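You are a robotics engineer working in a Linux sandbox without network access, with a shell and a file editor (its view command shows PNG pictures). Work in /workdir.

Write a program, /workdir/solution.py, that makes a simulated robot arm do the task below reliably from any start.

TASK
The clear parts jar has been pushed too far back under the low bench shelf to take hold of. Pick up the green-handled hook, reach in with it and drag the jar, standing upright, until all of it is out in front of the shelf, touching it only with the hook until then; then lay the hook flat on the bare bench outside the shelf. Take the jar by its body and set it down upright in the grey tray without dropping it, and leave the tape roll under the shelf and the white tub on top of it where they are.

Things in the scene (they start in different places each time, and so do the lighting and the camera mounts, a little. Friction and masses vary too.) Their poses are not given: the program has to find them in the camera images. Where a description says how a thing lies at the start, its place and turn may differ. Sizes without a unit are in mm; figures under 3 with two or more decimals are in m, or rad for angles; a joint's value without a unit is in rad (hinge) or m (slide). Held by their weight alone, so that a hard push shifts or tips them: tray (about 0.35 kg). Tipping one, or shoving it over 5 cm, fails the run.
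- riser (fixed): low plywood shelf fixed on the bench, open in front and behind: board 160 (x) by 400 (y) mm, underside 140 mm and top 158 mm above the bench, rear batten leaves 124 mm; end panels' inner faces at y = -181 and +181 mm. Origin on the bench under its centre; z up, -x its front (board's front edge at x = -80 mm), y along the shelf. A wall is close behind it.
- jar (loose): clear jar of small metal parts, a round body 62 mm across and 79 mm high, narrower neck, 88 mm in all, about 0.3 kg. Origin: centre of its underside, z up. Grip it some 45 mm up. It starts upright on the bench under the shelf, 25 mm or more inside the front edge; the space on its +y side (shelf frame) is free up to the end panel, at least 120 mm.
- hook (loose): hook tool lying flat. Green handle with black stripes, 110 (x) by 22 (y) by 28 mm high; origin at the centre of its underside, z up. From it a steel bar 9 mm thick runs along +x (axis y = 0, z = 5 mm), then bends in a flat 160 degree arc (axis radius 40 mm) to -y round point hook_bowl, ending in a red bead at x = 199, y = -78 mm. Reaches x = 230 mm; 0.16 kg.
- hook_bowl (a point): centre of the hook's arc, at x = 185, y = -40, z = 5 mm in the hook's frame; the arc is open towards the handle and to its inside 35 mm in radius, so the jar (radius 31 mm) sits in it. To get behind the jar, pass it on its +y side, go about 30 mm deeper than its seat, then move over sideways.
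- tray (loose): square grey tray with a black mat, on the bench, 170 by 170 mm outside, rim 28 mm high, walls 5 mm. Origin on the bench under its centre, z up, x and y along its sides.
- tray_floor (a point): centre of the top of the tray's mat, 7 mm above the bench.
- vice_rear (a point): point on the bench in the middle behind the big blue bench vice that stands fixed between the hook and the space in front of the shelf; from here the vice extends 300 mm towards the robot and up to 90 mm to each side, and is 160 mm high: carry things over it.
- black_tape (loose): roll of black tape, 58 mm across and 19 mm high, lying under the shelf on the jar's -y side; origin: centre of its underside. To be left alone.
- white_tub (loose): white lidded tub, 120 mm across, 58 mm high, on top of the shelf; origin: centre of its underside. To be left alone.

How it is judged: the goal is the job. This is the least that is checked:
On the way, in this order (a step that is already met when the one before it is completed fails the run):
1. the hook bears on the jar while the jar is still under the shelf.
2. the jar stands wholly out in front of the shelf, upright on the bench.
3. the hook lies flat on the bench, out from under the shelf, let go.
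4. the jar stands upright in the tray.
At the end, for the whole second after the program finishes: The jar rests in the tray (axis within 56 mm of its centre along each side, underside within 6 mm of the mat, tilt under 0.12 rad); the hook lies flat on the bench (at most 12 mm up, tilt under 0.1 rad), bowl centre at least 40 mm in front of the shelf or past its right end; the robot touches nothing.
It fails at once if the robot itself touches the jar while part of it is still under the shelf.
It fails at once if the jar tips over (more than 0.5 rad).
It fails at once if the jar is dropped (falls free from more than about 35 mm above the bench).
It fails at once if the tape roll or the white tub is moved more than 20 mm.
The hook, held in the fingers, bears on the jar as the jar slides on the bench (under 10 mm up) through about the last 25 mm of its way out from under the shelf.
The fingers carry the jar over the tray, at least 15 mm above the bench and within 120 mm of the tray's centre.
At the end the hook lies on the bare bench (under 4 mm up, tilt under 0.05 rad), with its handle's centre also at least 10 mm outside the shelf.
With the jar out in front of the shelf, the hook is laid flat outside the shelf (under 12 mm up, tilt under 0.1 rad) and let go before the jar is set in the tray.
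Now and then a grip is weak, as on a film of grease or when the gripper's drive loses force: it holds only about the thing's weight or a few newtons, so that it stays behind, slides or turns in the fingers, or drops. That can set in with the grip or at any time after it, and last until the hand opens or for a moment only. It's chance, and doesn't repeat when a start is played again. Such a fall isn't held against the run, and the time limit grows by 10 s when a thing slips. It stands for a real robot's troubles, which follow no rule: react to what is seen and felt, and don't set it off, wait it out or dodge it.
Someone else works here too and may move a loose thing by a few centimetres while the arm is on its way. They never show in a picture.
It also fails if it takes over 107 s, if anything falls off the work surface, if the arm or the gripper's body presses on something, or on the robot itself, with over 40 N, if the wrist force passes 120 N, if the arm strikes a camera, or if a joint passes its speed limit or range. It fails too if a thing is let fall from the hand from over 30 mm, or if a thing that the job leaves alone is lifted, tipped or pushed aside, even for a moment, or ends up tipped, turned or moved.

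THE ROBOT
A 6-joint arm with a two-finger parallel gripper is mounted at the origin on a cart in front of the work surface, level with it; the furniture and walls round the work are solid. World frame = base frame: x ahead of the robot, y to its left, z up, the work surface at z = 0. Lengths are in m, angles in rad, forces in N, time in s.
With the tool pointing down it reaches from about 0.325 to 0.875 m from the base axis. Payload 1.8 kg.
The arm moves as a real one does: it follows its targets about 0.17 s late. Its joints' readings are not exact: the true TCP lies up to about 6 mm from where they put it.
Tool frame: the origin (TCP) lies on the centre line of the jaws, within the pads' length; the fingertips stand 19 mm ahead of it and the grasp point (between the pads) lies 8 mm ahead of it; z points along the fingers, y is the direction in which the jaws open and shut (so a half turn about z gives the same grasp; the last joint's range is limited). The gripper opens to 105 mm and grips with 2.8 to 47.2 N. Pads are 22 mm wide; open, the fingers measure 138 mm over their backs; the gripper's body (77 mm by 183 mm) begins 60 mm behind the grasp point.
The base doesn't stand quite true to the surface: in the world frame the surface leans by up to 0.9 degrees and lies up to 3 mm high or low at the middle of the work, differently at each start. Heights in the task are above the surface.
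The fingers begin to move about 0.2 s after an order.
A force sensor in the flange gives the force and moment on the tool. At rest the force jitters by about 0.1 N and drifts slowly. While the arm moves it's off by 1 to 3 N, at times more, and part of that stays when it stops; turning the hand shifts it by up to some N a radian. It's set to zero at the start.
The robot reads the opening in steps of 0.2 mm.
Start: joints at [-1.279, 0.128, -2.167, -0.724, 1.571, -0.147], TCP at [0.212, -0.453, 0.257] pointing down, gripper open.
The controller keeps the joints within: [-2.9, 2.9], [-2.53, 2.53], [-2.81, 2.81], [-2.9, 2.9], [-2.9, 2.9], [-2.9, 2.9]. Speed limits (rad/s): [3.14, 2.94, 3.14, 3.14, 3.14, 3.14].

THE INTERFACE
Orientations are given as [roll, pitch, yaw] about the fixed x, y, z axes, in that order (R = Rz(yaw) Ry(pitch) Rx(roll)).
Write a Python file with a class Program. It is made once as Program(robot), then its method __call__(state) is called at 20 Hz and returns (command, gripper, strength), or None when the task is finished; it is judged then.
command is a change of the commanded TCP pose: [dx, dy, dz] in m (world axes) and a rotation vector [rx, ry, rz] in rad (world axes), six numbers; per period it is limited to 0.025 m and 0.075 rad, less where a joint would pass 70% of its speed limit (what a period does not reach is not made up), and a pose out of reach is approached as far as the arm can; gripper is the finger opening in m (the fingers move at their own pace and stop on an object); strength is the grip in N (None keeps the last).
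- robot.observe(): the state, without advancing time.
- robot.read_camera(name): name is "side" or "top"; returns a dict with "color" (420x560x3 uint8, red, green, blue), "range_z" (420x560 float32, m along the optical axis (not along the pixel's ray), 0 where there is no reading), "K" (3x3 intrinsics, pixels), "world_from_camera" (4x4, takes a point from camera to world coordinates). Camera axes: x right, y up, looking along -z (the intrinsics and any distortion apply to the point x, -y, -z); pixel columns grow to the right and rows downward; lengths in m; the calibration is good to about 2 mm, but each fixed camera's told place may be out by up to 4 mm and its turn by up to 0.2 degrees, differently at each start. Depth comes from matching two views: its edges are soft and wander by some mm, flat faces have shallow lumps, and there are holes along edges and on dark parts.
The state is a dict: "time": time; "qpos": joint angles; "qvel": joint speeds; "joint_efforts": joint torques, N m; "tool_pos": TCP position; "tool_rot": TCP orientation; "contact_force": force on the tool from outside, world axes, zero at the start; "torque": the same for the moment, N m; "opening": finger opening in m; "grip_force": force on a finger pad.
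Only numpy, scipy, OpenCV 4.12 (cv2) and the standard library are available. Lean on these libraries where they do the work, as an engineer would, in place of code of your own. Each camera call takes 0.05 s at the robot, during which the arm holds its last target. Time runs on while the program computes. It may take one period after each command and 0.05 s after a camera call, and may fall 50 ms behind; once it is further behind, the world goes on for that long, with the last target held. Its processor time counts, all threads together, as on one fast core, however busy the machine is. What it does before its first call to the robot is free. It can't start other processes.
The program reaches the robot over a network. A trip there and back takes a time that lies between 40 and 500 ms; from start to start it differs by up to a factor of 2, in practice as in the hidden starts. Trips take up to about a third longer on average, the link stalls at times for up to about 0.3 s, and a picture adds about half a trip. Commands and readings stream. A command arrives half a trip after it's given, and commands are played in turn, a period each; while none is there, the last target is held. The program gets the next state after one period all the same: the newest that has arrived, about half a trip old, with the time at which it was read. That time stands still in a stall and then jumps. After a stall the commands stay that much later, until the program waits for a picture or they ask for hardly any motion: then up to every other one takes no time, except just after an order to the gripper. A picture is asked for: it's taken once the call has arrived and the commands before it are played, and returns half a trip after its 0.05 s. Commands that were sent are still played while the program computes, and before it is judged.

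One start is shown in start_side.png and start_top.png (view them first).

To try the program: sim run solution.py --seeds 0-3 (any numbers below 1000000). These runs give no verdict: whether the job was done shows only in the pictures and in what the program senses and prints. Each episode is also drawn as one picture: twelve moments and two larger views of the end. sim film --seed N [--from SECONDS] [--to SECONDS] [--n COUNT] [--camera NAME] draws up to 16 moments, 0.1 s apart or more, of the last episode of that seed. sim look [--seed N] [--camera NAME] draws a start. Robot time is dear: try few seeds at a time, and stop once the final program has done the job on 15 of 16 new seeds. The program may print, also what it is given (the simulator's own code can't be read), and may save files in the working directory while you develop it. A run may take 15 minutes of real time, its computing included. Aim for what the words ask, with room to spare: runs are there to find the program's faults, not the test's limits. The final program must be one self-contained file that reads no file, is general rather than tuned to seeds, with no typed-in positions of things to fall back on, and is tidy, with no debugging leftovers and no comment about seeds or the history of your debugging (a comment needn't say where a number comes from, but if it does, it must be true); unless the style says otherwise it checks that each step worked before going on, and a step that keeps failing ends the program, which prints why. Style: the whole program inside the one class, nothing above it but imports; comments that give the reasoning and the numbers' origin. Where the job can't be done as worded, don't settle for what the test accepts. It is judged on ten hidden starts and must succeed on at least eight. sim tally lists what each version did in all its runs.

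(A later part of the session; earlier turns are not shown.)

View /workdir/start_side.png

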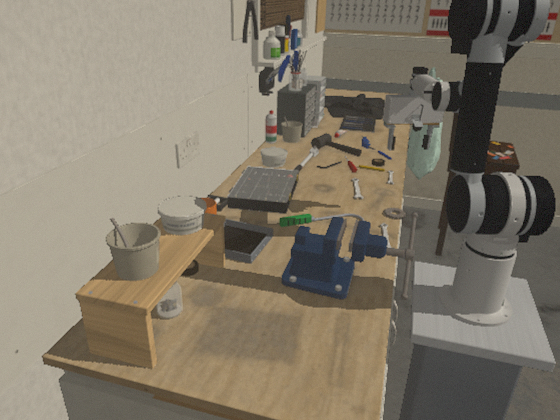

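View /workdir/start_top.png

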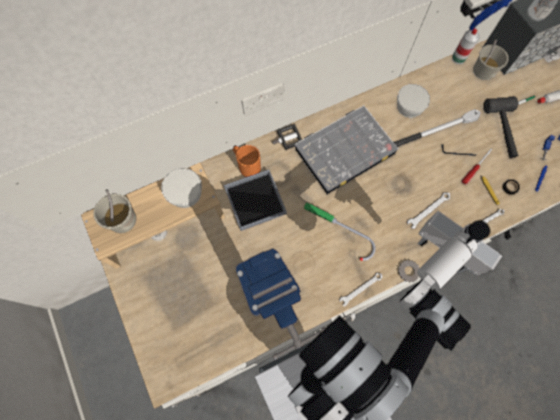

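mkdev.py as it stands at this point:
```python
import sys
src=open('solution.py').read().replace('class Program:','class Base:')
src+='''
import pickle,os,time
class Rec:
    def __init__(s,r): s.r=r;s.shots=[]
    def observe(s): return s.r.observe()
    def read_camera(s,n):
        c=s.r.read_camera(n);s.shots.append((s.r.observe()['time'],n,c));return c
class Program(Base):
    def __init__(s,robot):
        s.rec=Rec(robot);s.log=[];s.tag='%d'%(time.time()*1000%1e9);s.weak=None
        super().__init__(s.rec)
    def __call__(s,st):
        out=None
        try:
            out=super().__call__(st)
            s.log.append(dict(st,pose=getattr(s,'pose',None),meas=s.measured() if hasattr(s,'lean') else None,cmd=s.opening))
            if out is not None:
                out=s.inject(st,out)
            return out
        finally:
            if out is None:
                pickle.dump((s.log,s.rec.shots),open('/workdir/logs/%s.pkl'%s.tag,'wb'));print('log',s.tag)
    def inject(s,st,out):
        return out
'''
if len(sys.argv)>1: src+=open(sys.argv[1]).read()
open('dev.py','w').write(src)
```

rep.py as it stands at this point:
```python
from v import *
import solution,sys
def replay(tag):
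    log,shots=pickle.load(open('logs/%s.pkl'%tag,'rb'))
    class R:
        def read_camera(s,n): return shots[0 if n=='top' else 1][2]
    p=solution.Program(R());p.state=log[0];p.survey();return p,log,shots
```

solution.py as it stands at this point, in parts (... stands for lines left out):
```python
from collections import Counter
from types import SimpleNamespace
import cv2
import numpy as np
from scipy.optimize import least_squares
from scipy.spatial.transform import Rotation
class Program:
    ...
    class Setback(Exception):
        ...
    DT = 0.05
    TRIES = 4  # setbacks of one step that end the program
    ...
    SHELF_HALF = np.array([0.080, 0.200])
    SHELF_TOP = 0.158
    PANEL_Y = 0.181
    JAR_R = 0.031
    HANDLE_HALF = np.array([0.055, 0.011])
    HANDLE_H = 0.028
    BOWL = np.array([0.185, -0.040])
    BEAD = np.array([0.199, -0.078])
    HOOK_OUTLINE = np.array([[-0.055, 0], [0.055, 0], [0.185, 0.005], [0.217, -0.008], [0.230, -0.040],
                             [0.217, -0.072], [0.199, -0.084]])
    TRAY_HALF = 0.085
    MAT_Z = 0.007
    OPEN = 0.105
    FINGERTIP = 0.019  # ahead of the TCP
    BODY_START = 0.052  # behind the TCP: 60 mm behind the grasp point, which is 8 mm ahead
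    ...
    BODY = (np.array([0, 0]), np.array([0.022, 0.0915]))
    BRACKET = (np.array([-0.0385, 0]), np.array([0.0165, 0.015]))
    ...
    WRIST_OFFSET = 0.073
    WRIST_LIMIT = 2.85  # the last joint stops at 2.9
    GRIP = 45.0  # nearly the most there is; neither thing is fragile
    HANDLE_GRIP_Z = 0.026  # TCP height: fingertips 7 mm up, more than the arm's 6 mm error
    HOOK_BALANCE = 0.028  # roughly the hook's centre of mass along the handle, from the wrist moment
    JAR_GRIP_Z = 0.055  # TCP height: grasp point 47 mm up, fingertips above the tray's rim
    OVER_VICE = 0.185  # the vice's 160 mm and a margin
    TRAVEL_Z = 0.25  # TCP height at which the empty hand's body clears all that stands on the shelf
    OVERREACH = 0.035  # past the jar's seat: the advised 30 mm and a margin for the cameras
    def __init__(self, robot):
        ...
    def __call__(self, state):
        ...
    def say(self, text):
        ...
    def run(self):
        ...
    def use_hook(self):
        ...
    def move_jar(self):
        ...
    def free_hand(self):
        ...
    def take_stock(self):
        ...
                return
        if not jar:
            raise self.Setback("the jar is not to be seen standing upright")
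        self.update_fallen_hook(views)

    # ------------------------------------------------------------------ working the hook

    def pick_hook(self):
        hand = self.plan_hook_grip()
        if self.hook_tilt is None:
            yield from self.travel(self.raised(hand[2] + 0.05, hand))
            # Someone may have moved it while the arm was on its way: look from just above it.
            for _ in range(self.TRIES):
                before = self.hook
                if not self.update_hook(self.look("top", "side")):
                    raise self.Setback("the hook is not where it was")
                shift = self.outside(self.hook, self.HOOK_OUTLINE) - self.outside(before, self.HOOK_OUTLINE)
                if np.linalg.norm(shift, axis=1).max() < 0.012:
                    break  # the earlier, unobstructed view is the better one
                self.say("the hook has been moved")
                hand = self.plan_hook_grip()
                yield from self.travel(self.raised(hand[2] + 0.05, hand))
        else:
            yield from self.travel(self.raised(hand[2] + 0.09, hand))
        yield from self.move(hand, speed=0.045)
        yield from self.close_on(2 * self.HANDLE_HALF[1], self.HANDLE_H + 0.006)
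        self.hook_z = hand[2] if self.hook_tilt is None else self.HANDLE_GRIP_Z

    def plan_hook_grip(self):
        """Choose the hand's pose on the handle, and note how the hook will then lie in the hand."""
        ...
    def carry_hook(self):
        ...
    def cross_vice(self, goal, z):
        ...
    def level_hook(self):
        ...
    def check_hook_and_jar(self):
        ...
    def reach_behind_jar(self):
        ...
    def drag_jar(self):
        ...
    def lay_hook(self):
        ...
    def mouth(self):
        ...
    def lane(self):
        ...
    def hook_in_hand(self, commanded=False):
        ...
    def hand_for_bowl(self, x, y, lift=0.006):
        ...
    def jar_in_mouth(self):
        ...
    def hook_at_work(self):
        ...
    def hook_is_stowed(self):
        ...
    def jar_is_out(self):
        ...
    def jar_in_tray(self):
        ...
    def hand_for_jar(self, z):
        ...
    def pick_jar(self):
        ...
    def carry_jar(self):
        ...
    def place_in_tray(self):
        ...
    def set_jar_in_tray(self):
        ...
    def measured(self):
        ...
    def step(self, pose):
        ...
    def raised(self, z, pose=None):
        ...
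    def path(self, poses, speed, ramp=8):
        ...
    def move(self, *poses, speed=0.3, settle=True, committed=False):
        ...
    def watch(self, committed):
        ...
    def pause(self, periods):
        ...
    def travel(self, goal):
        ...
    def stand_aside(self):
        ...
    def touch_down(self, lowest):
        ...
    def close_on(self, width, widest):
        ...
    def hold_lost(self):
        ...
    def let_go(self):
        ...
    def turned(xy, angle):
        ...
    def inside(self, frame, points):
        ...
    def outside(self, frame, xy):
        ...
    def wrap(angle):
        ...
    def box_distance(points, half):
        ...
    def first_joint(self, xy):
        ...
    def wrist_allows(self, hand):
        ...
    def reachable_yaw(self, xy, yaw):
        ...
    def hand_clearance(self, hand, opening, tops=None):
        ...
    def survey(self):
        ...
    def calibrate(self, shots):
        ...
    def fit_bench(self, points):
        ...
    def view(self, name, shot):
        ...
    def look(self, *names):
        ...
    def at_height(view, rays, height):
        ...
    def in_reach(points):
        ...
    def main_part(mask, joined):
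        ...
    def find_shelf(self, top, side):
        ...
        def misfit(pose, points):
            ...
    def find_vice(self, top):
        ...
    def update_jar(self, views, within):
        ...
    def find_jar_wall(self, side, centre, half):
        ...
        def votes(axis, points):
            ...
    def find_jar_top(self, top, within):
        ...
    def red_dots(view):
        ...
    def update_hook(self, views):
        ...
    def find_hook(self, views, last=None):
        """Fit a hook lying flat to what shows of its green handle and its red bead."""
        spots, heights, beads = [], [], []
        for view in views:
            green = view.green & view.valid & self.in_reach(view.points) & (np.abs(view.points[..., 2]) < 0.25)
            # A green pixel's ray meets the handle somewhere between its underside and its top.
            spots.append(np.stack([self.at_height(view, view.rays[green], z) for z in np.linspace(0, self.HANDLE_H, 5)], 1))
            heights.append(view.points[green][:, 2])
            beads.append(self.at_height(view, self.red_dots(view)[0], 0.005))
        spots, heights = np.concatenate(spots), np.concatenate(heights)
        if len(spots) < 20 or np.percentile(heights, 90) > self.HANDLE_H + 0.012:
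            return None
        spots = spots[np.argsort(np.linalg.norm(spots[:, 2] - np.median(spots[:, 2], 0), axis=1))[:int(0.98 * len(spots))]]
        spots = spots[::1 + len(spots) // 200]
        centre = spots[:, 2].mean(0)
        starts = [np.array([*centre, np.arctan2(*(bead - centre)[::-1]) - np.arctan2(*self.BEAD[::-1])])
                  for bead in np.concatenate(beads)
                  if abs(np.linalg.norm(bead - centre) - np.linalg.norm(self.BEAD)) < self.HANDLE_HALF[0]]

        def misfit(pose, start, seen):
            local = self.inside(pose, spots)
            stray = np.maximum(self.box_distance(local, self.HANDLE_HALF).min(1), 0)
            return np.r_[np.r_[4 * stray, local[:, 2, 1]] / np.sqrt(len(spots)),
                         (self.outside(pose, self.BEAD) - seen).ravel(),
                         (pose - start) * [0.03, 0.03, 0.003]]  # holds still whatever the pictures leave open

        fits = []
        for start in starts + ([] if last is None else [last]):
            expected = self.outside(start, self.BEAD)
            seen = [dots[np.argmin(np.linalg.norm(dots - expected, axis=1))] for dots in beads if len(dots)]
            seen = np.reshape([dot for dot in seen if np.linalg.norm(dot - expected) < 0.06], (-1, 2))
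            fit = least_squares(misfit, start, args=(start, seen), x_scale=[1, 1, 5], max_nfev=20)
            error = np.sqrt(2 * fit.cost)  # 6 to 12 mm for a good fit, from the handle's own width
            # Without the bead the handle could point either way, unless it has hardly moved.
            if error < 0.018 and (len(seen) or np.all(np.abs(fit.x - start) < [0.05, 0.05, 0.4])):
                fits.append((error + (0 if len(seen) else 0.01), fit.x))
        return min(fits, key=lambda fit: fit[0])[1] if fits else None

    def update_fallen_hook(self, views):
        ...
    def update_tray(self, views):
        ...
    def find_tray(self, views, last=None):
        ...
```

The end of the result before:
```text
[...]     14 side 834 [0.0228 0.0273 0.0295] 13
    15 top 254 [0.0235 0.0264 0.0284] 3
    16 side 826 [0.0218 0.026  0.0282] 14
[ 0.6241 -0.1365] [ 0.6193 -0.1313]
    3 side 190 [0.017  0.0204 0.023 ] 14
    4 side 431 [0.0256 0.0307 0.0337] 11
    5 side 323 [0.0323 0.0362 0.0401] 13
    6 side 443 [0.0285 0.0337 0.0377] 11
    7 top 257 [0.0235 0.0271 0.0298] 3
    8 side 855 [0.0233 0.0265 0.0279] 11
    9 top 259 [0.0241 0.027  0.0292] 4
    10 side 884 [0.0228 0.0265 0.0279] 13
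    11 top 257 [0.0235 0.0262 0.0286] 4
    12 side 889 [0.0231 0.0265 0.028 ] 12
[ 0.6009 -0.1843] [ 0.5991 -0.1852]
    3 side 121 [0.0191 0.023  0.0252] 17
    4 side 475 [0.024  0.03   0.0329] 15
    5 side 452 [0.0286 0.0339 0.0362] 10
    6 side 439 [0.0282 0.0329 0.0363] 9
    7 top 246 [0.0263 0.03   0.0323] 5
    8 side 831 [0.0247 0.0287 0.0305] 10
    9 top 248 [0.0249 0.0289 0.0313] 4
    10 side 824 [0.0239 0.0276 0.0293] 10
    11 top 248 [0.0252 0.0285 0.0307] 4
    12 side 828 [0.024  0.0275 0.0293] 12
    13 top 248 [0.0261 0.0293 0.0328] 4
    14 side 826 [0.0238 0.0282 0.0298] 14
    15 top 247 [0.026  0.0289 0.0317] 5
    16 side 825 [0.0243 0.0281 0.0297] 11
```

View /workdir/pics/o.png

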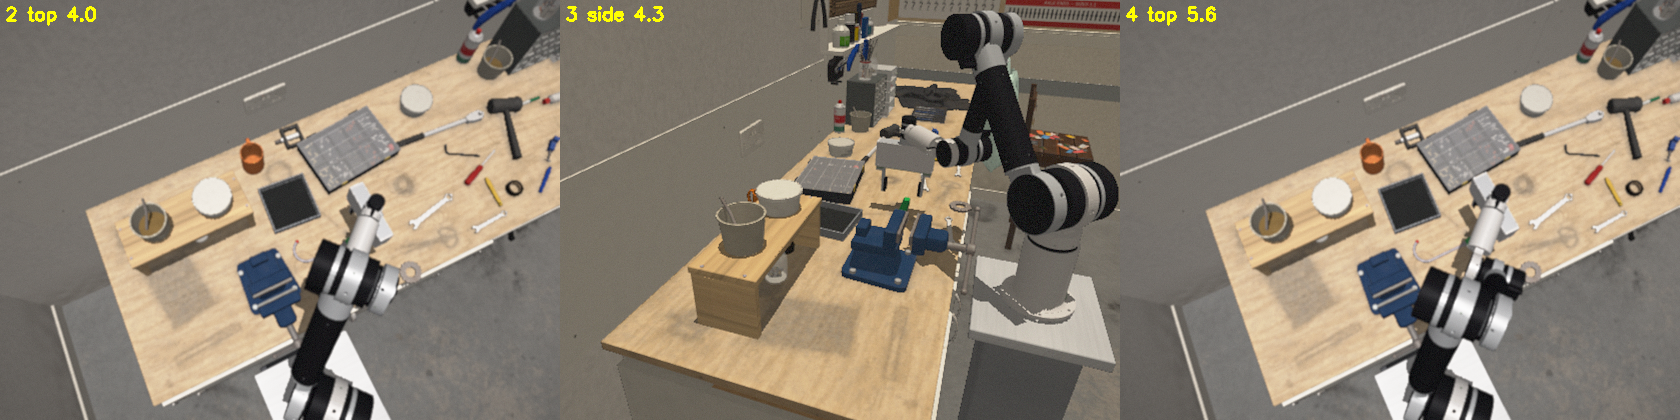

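```bash
cd /workdir; python3 - <<'E'
s=open('solution.py').read()
s=s.replace("np.percentile(heights, 90) > self.HANDLE_H + 0.012","np.median(heights) > self.HANDLE_H + 0.008")
a=s.index("    def pick_hook");b=s.index("        yield from self.move(hand, speed=0.045)")
s=s[:a]+'''    def pick_hook(self):
        hand = self.plan_hook_grip()
        yield from self.travel(self.raised(hand[2] + (0.05 if self.hook_tilt is None else 0.09), hand))
        # Someone may have moved it while the arm was on its way: look again from just above it.
        for _ in range(self.TRIES if self.hook_tilt is None else 0):
            before = self.outside(self.hook, self.HOOK_OUTLINE)
            seen = self.update_hook(self.look("top", "side"))
            if not seen:  # the arm and the vice between them can hide it
                yield from self.stand_aside()
                if not self.update_hook(self.look("top", "side")):
                    raise self.Setback("the hook is not to be seen lying flat")
            elif np.linalg.norm(self.outside(self.hook, self.HOOK_OUTLINE) - before, axis=1).max() < 0.012:
                break  # the earlier, unobstructed view is the better one
            hand = self.plan_hook_grip()
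            yield from self.travel(self.raised(hand[2] + 0.05, hand))
            if not seen:
                break
'''+s[b:]
open('solution.py','w').write(s)
E
cp dbg.py inj.py; cat >> inj.py <<'E'
    def inject(s,st,out):
        if not hasattr(s,'sc'):
            for i,l in enumerate(open('/workdir/scen.txt').read().strip().split('\n')):
                try: os.close(os.open('/workdir/logs/lock%d'%i,os.O_CREAT|os.O_EXCL))
                except FileExistsError: continue
                s.sc=l.split(';');s.t0=None;print('SCEN',l);break
        doing,cond,mode,n=s.sc
        x,y,z,_=s.pose
        if s.t0 is None and s.held and s.doing.startswith(doing) and eval(cond): s.t0=0;s.say('INJECT')
        if s.t0 is not None and s.t0<int(n):
            s.t0+=1
            if mode=='drop': return out[0],(0.032 if 'hook' in doing or 'drag' in doing else 0.068),2.8
            if s.opening>0: s.t0=999;return out
            return out[0],out[1],2.8
        return out
E
cat > scen.txt <<'E'
carrying the hook;y>-0.13;drop;5
carrying the hook;y>-0.03;drop;5
carrying the hook;y>0.08;drop;5
dragging;x>0.52 and y<s.jar[1]+0.07;weak;999
E
rm -f logs/lock*; python3 mkdev.py inj.py; sim run dev.py --seeds 8-11 | grep -v " tray \["
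```

```text
seed 8: ran (105.6 s, 1.17 s of it while the program computed)
  peaks (forces smoothed over 0.04 s; joint_speed as a share of its limit): {'wrist_N': 27.47, 'joint_speed': 0.58}; upsets: ['hook was moved 16 mm at 2.4 s']
  printed:
    [  0.0 s]  shelf [ 0.679  0.237 -0.071] hook [ 0.446 -0.237 -1.448] jar [0.667 0.225]
    SCEN carrying the hook;y>0.08;drop;5
    [  4.0 s]  hook True [ 0.455 -0.223 -1.448]
    [  5.5 s]  hook True [ 0.456 -0.229 -1.453]
    [ 11.9 s] INJECT
    [ 12.3 s]  (grip 2.8)
    [ 14.0 s] carrying the hook: it has slipped out of the fingers
    [ 15.9 s]  jar True [0.669 0.226] shelf-frame [-0.01  -0.012] top [None]
    [ 15.9 s]  hook False [ 0.456 -0.229 -1.453]
    [ 20.3 s]  jar True [0.669 0.227] shelf-frame [-0.01  -0.011] top [None]
    [ 20.3 s]  hook False [ 0.456 -0.229 -1.453]
    [ 20.3 s]  fallen [ 0.358  0.14  -1.267] [0.039 0.593]
    [ 35.1 s]  touch 0.0453 lowest 0.0160
    [ 37.4 s]  hook True [ 0.328  0.334 -0.329]
    [ 39.1 s]  hook True [ 0.327  0.332 -0.354]
    [ 47.3 s]  touch 0.0286 lowest 0.0140
    [ 47.7 s]  jar True [0.668 0.227] shelf-frame [-0.01  -0.011] top []
    [ 47.7 s] dragging the jar: the hook has moved in the hand
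    [ 49.6 s]  touch 0.0285 lowest 0.0160
    [ 52.3 s]  jar True [0.668 0.226] shelf-frame [-0.011 -0.012] top [None]
    [ 52.3 s]  hook True [ 0.35   0.367 -0.218]
    [ 54.4 s]  hook True [ 0.35   0.368 -0.135]
    [ 56.0 s]  hook True [ 0.35   0.366 -0.229]
    [ 57.7 s]  hook True [ 0.35   0.366 -0.241]
    [ 65.5 s]  touch 0.0287 lowest 0.0140
    [ 65.9 s]  jar True [0.666 0.226] shelf-frame [-0.012 -0.012] top []
    [ 65.9 s] dragging the jar: the hook has moved in the hand
    [ 67.8 s]  touch 0.0287 lowest 0.0160
    [ 70.5 s]  jar True [0.669 0.227] shelf-frame [-0.009 -0.011] top [None]
    [ 70.5 s]  hook True [ 0.353  0.366 -0.193]
    [ 72.4 s]  hook True [ 0.353  0.365 -0.289]
    [ 74.1 s]  hook True [ 0.353  0.366 -0.227]
    [ 75.6 s]  hook True [ 0.353  0.366 -0.291]
    [ 77.3 s]  hook True [ 0.353  0.366 -0.279]
    [ 85.0 s]  touch 0.0289 lowest 0.0140
    [ 85.3 s]  jar True [0.666 0.223] shelf-frame [-0.012 -0.015] top []
    [ 85.3 s] dragging the jar: the hook has moved in the hand
    [ 87.3 s]  touch 0.0288 lowest 0.0160
    [ 90.2 s]  jar True [0.669 0.226] shelf-frame [-0.01  -0.012] top [None]
    [ 90.2 s]  hook True [ 0.351  0.366 -0.254]
    [ 92.4 s]  hook True [ 0.347  0.367 -0.293]
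    [ 95.3 s]  (grip 39.4)
    [100.0 s]  touch 0.0289 lowest 0.0140
    [100.3 s]  jar True [0.667 0.225] shelf-frame [-0.011 -0.013] top []
    [100.3 s] dragging the jar: the hook has moved in the hand
    [102.2 s]  touch 0.0288 lowest 0.0160
    [104.1 s] giving up: dragging the jar failed 4 times
    log 219819284
seed 9: ran (36.52 s, 0.57 s of it while the program computed)
  peaks (forces smoothed over 0.04 s; joint_speed as a share of its limit): {'wrist_N': 18.24, 'joint_speed': 0.39}; upsets: ['hook was moved 22 mm at 1.9 s']
  printed:
    [  0.0 s]  shelf [0.746 0.229 0.045] hook [ 0.461 -0.483  2.349] jar [0.742 0.234]
    SCEN dragging;x>0.52 and y<s.jar[1]+0.07;weak;999
    [  3.4 s]  hook True [ 0.442 -0.487  2.357]
    [  4.9 s]  hook True [ 0.441 -0.488  2.35 ]
    [ 19.1 s]  touch 0.0294 lowest 0.0140
    [ 19.4 s]  jar True [0.741 0.24 ] shelf-frame [-0.005  0.01 ] top []
    [ 19.4 s]  grip [-0.001  0.   ] -> [-0.008 -0.004] flip 3.1
    [ 22.5 s]  jar True [0.743 0.237] shelf-frame [-0.003  0.008] top []
    [ 24.2 s] INJECT
    [ 24.5 s]  (grip 2.8)
    [ 25.3 s] dragging the jar: the grip has gone weak
    [ 27.8 s]  touch 0.0288 lowest 0.0160
    [ 30.3 s]  jar True [0.741 0.236] shelf-frame [-0.005  0.006] top [None]
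    [ 30.3 s]  hook False [0.414 0.362 0.045]
    [ 34.9 s]  jar True [0.741 0.237] shelf-frame [-0.004  0.008] top [None]
    [ 34.9 s]  hook False [0.414 0.362 0.045]
    [ 34.9 s] giving up: the hook's bead is not to be seen
    log 219819661
seed 10: stopped at 27.52 s: the arm or the gripper's body pressed on something with over 40 N (gripper body/arm wrist3 on bench_vice_c11) (27.52 s, 0.6 s of it while the program computed)
  peaks (forces smoothed over 0.04 s; joint_speed as a share of its limit): {'wrist_N': 42.93, 'joint_speed': 0.47}
  printed:
    [  0.0 s]  shelf [ 0.713  0.239 -0.058] hook [ 0.488 -0.411  2.005] jar [0.705 0.202]
    SCEN carrying the hook;y>-0.03;drop;5
    [  5.3 s]  hook True [ 0.486 -0.411  1.994]
    [ 13.7 s] INJECT
    [ 14.2 s]  (grip 2.8)
    [ 14.8 s]  (grip 0.2)
    [ 16.0 s] carrying the hook: it has slipped out of the fingers
    [ 17.9 s]  jar True [0.702 0.202] shelf-frame [-0.009 -0.037] top [None]
    [ 17.9 s]  hook False [ 0.486 -0.411  1.994]
    [ 21.9 s]  jar True [0.699 0.2  ] shelf-frame [-0.012 -0.04 ] top [None]
    [ 21.9 s]  hook False [ 0.486 -0.411  1.994]
    [ 21.9 s] the tray has been moved
    [ 21.9 s]  fallen [ 0.36   0.152 -0.473] [0.026 0.283]
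seed 11: ran (51.05 s, 1.18 s of it while the program computed)
  peaks (forces smoothed over 0.04 s; joint_speed as a share of its limit): {'wrist_N': 61.87, 'joint_speed': 0.57}
  printed:
    [  0.0 s]  shelf [ 0.657  0.213 -0.053] hook [ 0.456 -0.539  1.906] jar [0.638 0.213]
    SCEN carrying the hook;y>-0.13;drop;5
    [  3.6 s]  hook True [ 0.47  -0.54   1.935]
    [  5.4 s]  hook True [ 0.47  -0.541  1.937]
    [ 13.3 s] INJECT
    [ 13.6 s]  (grip 2.3)
    [ 15.1 s] carrying the hook: it has slipped out of the fingers
    [ 17.1 s]  jar True [0.637 0.215] shelf-frame [-0.02   0.001] top [None]
    [ 17.1 s]  hook False [ 0.47  -0.541  1.937]
    [ 20.4 s]  jar True [0.637 0.212] shelf-frame [-0.02  -0.002] top [None]
    [ 20.4 s]  hook False [ 0.47  -0.541  1.937]
    [ 20.4 s]  fallen [ 0.462 -0.131 -1.482] [ 0.015 -0.001]
    [ 26.4 s] picking up the hook: the hand ran into something
    [ 28.3 s]  jar True [0.638 0.215] shelf-frame [-0.019  0.001] top [None]
    [ 28.3 s]  hook True [ 0.486 -0.127 -0.82 ]
    [ 30.7 s]  hook True [ 0.493 -0.124 -0.85 ]
    [ 32.9 s] picking up the hook: the hand ran into something
    [ 35.0 s]  jar True [0.636 0.214] shelf-frame [-0.02  -0.001] top [None]
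    [ 35.0 s]  hook True [ 0.499 -0.125 -0.851]
    [ 37.0 s]  hook False [ 0.499 -0.125 -0.851]
    [ 40.2 s]  hook False [ 0.499 -0.125 -0.851]
    [ 40.2 s] picking up the hook: the hook is not to be seen lying flat
    [ 41.4 s]  jar True [0.635 0.212] shelf-frame [-0.022 -0.003] top [None]
    [ 41.4 s]  hook False [ 0.499 -0.125 -0.851]
    [ 42.6 s]  jar True [0.638 0.214] shelf-frame [-0.019 -0.001] top [None]
    [ 42.6 s]  hook False [ 0.499 -0.125 -0.851]
    [ 42.6 s]  fallen [ 0.467 -0.132 -1.496] [0.014 0.043]
    [ 48.2 s] picking up the hook: the hand ran into something
    [ 49.5 s] giving up: picking up the hook failed 4 times
    log 219819190
seed 8 drawn, picture: /workdir/pics/film_18_8.png
seed 9 drawn, picture: /workdir/pics/film_18_9.png
seed 10 drawn, picture: /workdir/pics/film_18_10.png
seed 11 drawn, picture: /workdir/pics/film_18_11.png
4 run
```

View /workdir/pics/film_18_8.png

View /workdir/pics/film_18_9.png

View /workdir/pics/film_18_10.png

View /workdir/pics/film_18_11.png

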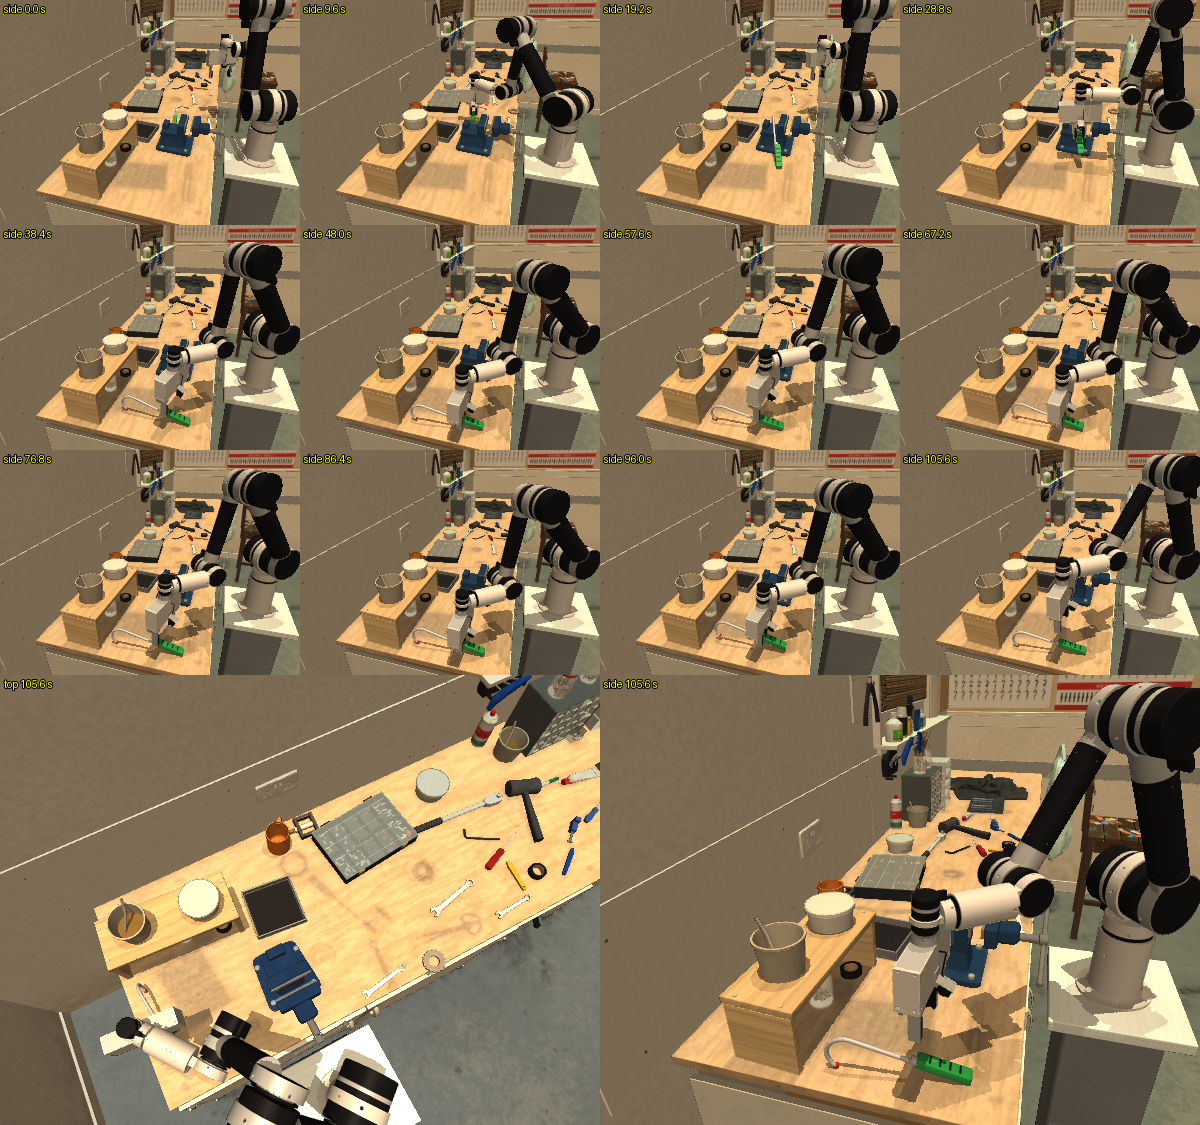

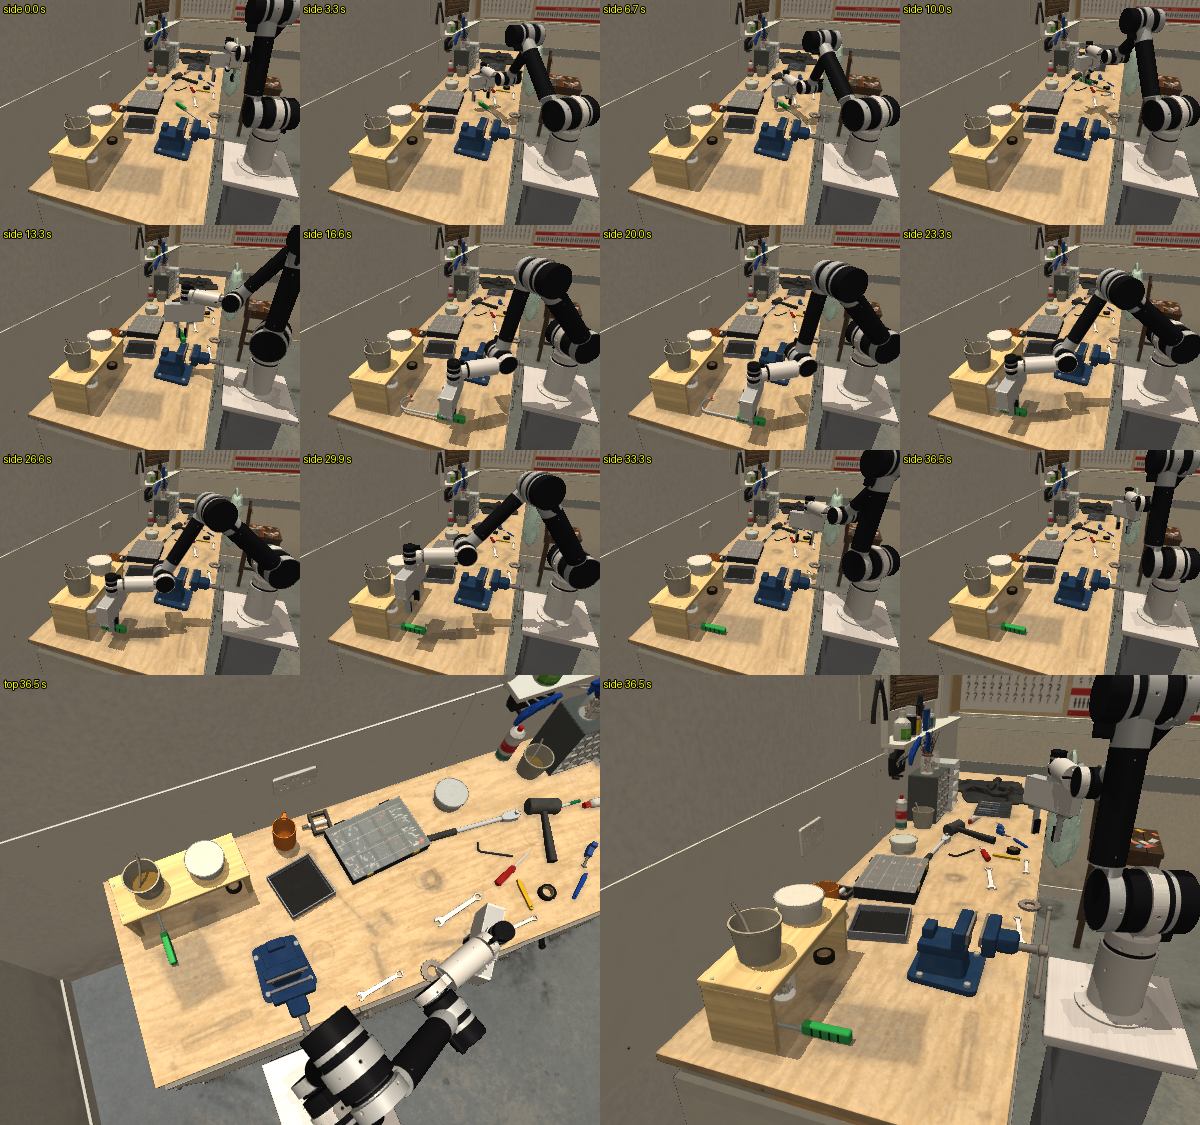

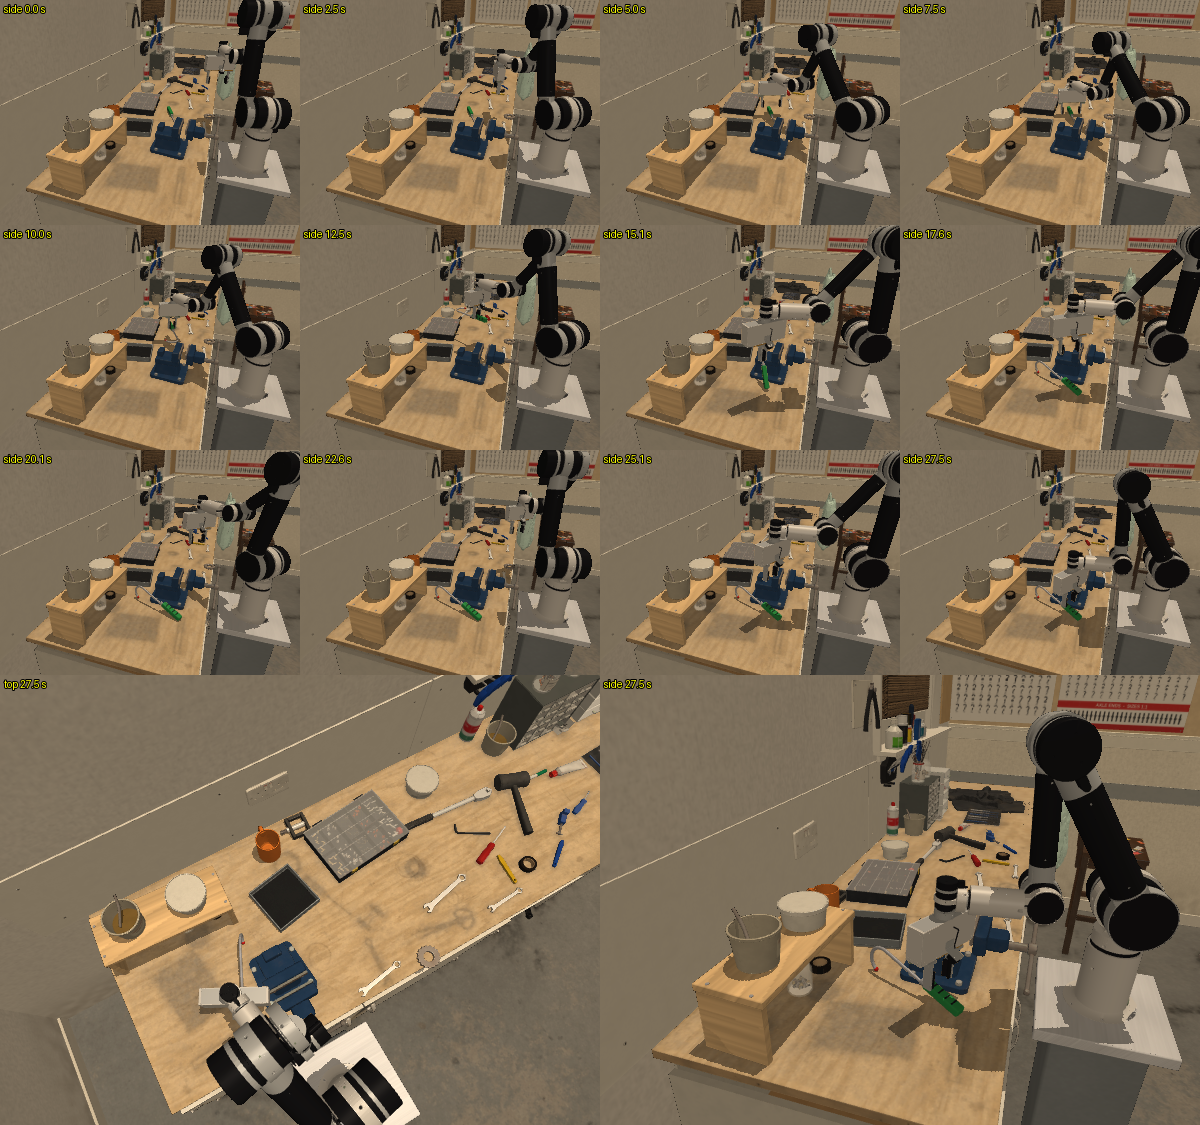

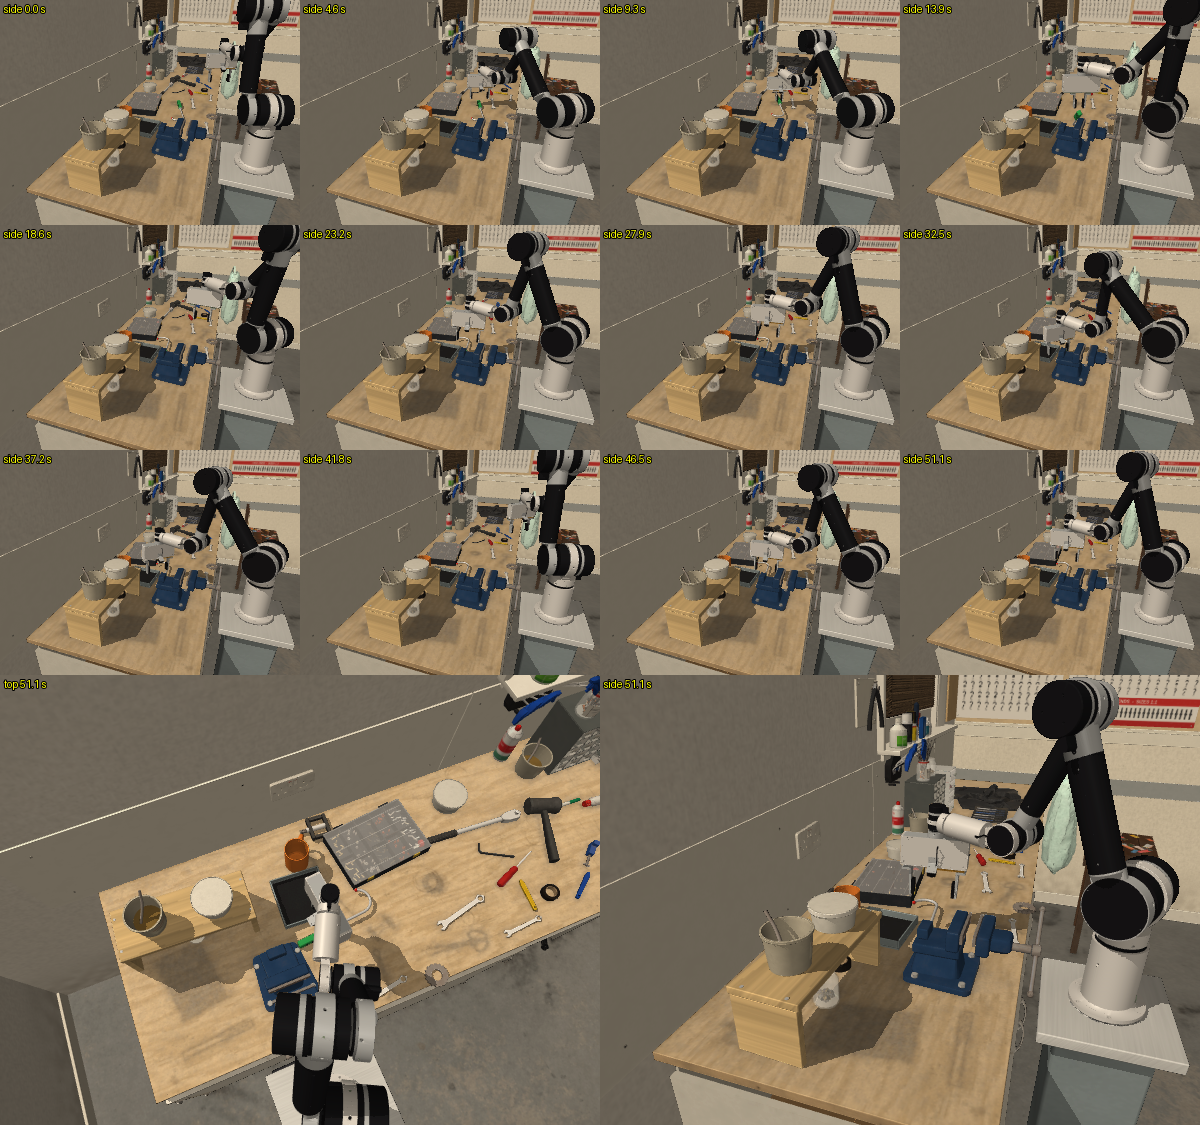

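```bash
cd /workdir; ls logs; cat > t1.py <<'E'
from rep import *
import scipy.optimize as so
rec=[]
def ls(f,x,**k):
    r=so.least_squares(f,x,**k)
    if 'max_nfev' in k:
        n=(len(r.fun)-3-2*len(k['args'][1]))//2
        rec.append('[%s stray %.1f lat %.1f bead(%d) %.1f]'%(r.x.round(2),np.linalg.norm(r.fun[:n])*1e3,np.linalg.norm(r.fun[n:2*n])*1e3,len(k['args'][1]),np.linalg.norm(r.fun[2*n:-3])*1e3))
    return r
solution.least_squares=ls
for tag in sys.argv[1:]:
    p,log,shots=replay(tag);print(tag,rec);i=2
    while i<len(shots):
        g=shots[i:i+2] if shots[i][1]=='top' else shots[i:i+1];i+=len(g)
        rec.clear();v=[p.view(n,c) for t,n,c in g];r=p.find_hook(v)
        print('  ',i-len(g),len(g),'%.1f'%g[0][0],r is not None,*rec[:2])
E
python3 t1.py 219819284 219819190 219670967 219670983
```

```text
218806588.pkl
218806657.pkl
219670937.pkl
219670967.pkl
219670983.pkl
219671111.pkl
219819190.pkl
219819284.pkl
219819661.pkl
lock0
lock1
lock2
lock3
219819284 ['[[ 0.45 -0.24 -1.45] stray 0.0 lat 6.1 bead(1) 0.0]']
   2 2 3.7 True [[ 0.45 -0.22 -1.45] stray 0.0 lat 5.8 bead(1) 0.1]
   4 2 5.2 True [[ 0.46 -0.23 -1.45] stray 0.3 lat 5.9 bead(2) 8.3] [[ 0.46 -0.23 -1.45] stray 0.3 lat 5.9 bead(2) 8.3]
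   6 2 15.6 False
   8 2 19.9 False
   10 2 37.0 False [[0.33 0.34 0.35] stray 16.0 lat 18.6 bead(2) 5.2] [[0.33 0.34 0.35] stray 16.0 lat 18.6 bead(2) 5.2]
   12 2 38.8 False [[0.33 0.34 0.34] stray 21.7 lat 20.5 bead(2) 6.2] [[0.33 0.34 0.34] stray 21.7 lat 20.5 bead(2) 6.2]
   14 1 47.7 False [[0.35 0.38 0.45] stray 13.7 lat 17.3 bead(1) 3.3]
   15 2 51.9 False [[0.35 0.37 0.49] stray 26.5 lat 22.4 bead(2) 9.0] [[ 0.36  0.39 -1.95] stray 70.7 lat 31.9 bead(1) 20.3]
   17 2 54.0 False [[0.35 0.37 0.48] stray 17.2 lat 18.5 bead(2) 5.7] [[0.35 0.37 0.48] stray 17.2 lat 18.5 bead(2) 5.7]
   19 2 55.7 False [[0.35 0.38 0.47] stray 19.1 lat 18.8 bead(2) 5.4] [[0.35 0.38 0.47] stray 19.1 lat 18.8 bead(2) 5.4]
   21 2 57.3 False [[0.35 0.37 0.48] stray 20.9 lat 20.0 bead(2) 6.0] [[0.35 0.37 0.48] stray 20.9 lat 20.0 bead(2) 6.0]
   23 1 65.9 False [[0.35 0.38 0.41] stray 12.6 lat 17.3 bead(1) 3.1]
   24 2 70.2 False [[0.35 0.37 0.46] stray 23.9 lat 21.2 bead(2) 7.6] [[0.35 0.37 0.46] stray 23.9 lat 21.2 bead(2) 7.6]
   26 2 72.1 False [[0.35 0.37 0.44] stray 22.1 lat 20.4 bead(2) 6.3] [[0.35 0.37 0.44] stray 22.1 lat 20.4 bead(2) 6.3]
   28 2 73.7 False [[0.35 0.37 0.44] stray 23.4 lat 20.2 bead(2) 6.8] [[0.35 0.37 0.44] stray 23.4 lat 20.2 bead(2) 6.8]
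   30 2 75.3 False [[0.35 0.37 0.43] stray 24.4 lat 21.1 bead(2) 7.2] [[0.35 0.37 0.43] stray 24.4 lat 21.1 bead(2) 7.2]
   32 2 76.9 False [[0.35 0.37 0.44] stray 24.6 lat 20.8 bead(2) 6.6] [[0.35 0.37 0.44] stray 24.6 lat 20.8 bead(2) 6.6]
   34 1 85.3 False [[0.35 0.38 0.41] stray 12.6 lat 17.3 bead(1) 3.1]
   35 2 89.7 False [[0.35 0.37 0.45] stray 26.9 lat 22.7 bead(2) 8.6] [[0.35 0.37 0.45] stray 26.9 lat 22.7 bead(2) 8.6]
   37 2 91.9 False [[0.35 0.38 0.43] stray 25.1 lat 20.9 bead(2) 6.9] [[0.35 0.38 0.43] stray 25.1 lat 20.9 bead(2) 6.9]
   39 1 100.3 False [[0.35 0.37 0.5 ] stray 14.2 lat 17.4 bead(1) 3.7]
219819190 ['[[0.35 0.37 0.5 ] stray 14.2 lat 17.4 bead(1) 3.7]', '[[ 0.46 -0.54  1.91] stray 0.0 lat 5.9 bead(1) 0.0]']
   2 2 3.3 True [[ 0.47 -0.54  1.93] stray 0.0 lat 7.3 bead(2) 11.1] [[ 0.47 -0.58 -1.45] stray 19.0 lat 9.9 bead(1) 16.3]
   4 2 5.0 True [[ 0.47 -0.54  1.94] stray 0.0 lat 7.4 bead(2) 11.1] [[ 0.47 -0.54  1.94] stray 0.0 lat 7.4 bead(2) 11.1]
   6 2 16.8 False [[ 0.48 -0.15 -0.73] stray 31.5 lat 16.7 bead(2) 23.6] [[ 0.48 -0.15 -0.73] stray 31.5 lat 16.7 bead(2) 23.6]
   8 2 20.0 False [[ 0.48 -0.15 -0.78] stray 44.6 lat 20.2 bead(2) 25.6] [[ 0.48 -0.15 -0.78] stray 44.6 lat 20.2 bead(2) 25.6]
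   10 2 28.0 True [[ 0.49 -0.13 -0.82] stray 7.3 lat 9.6 bead(1) 1.0]
   12 2 30.4 True [[ 0.49 -0.12 -0.85] stray 0.8 lat 4.9 bead(1) 0.6]
   14 2 34.5 True [[ 0.5  -0.13 -0.85] stray 1.7 lat 4.8 bead(1) 2.0]
   16 2 36.6 False [[ 0.49 -0.13 -0.87] stray 45.5 lat 19.3 bead(1) 17.6]
   18 2 39.8 False [[ 0.49 -0.15 -0.79] stray 43.0 lat 19.5 bead(2) 25.4] [[ 0.49 -0.15 -0.79] stray 43.0 lat 19.5 bead(2) 25.4]
   20 2 41.0 False [[ 0.49 -0.15 -0.79] stray 44.5 lat 20.2 bead(2) 26.0] [[ 0.49 -0.15 -0.79] stray 44.5 lat 20.2 bead(2) 26.0]
   22 2 42.2 False [[ 0.49 -0.15 -0.79] stray 43.1 lat 19.5 bead(2) 25.3] [[ 0.49 -0.15 -0.79] stray 43.0 lat 19.5 bead(2) 25.4]
219670967 ['[[ 0.49 -0.15 -0.79] stray 43.1 lat 19.5 bead(2) 25.3]', '[[ 0.49 -0.15 -0.79] stray 43.0 lat 19.5 bead(2) 25.4]', '[[ 0.41 -0.37  1.58] stray 0.0 lat 6.1 bead(1) 0.0]']
   2 2 4.0 True [[ 0.4  -0.35  1.58] stray 0.0 lat 6.6 bead(1) 0.1]
   4 2 5.6 True [[ 0.4  -0.35  1.58] stray 0.0 lat 6.4 bead(1) 0.1]
   6 2 7.6 True [[ 0.4  -0.35  1.58] stray 0.0 lat 6.2 bead(1) 0.2]
   8 1 21.6 True [[ 0.34  0.27 -0.01] stray 0.6 lat 12.6 bead(1) 0.5]
   9 1 24.2 True [[ 0.43  0.28 -0.02] stray 2.0 lat 11.4 bead(1) 1.5]
   10 1 31.1 False
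   11 2 39.2 True [[ 0.3   0.35 -0.  ] stray 0.0 lat 10.6 bead(1) 0.0]
   13 2 47.2 True [[0.3  0.34 0.  ] stray 0.0 lat 10.2 bead(2) 0.6] [[0.3  0.34 0.  ] stray 0.0 lat 10.2 bead(2) 0.6]
   15 2 58.4 True [[0.3  0.35 0.  ] stray 0.0 lat 10.7 bead(2) 0.6] [[0.3  0.35 0.  ] stray 0.0 lat 10.7 bead(2) 0.6]
219670983 ['[[0.3  0.35 0.  ] stray 0.0 lat 10.7 bead(2) 0.6]', '[[0.3  0.35 0.  ] stray 0.0 lat 10.7 bead(2) 0.6]', '[[ 0.48 -0.39  2.57] stray 0.0 lat 5.3 bead(1) 0.0]']
   2 2 3.1 True [[ 0.48 -0.38  2.58] stray 1.2 lat 13.5 bead(1) 0.3]
   4 1 17.4 True [[ 0.35  0.4  -0.02] stray 0.8 lat 10.9 bead(1) 0.4]
   5 1 20.4 False
   6 1 27.1 False
   7 2 36.9 True [[ 0.31  0.38 -0.01] stray 0.0 lat 9.7 bead(1) 0.1]
   9 2 44.9 True [[ 0.31  0.38 -0.01] stray 0.0 lat 10.1 bead(2) 0.5] [[ 0.31  0.38 -0.01] stray 0.0 lat 10.1 bead(2) 0.5]
   11 2 56.3 True [[ 0.31  0.38 -0.01] stray 0.0 lat 10.4 bead(2) 0.6] [[ 0.31  0.38 -0.01] stray 0.0 lat 10.4 bead(2) 0.6]
```

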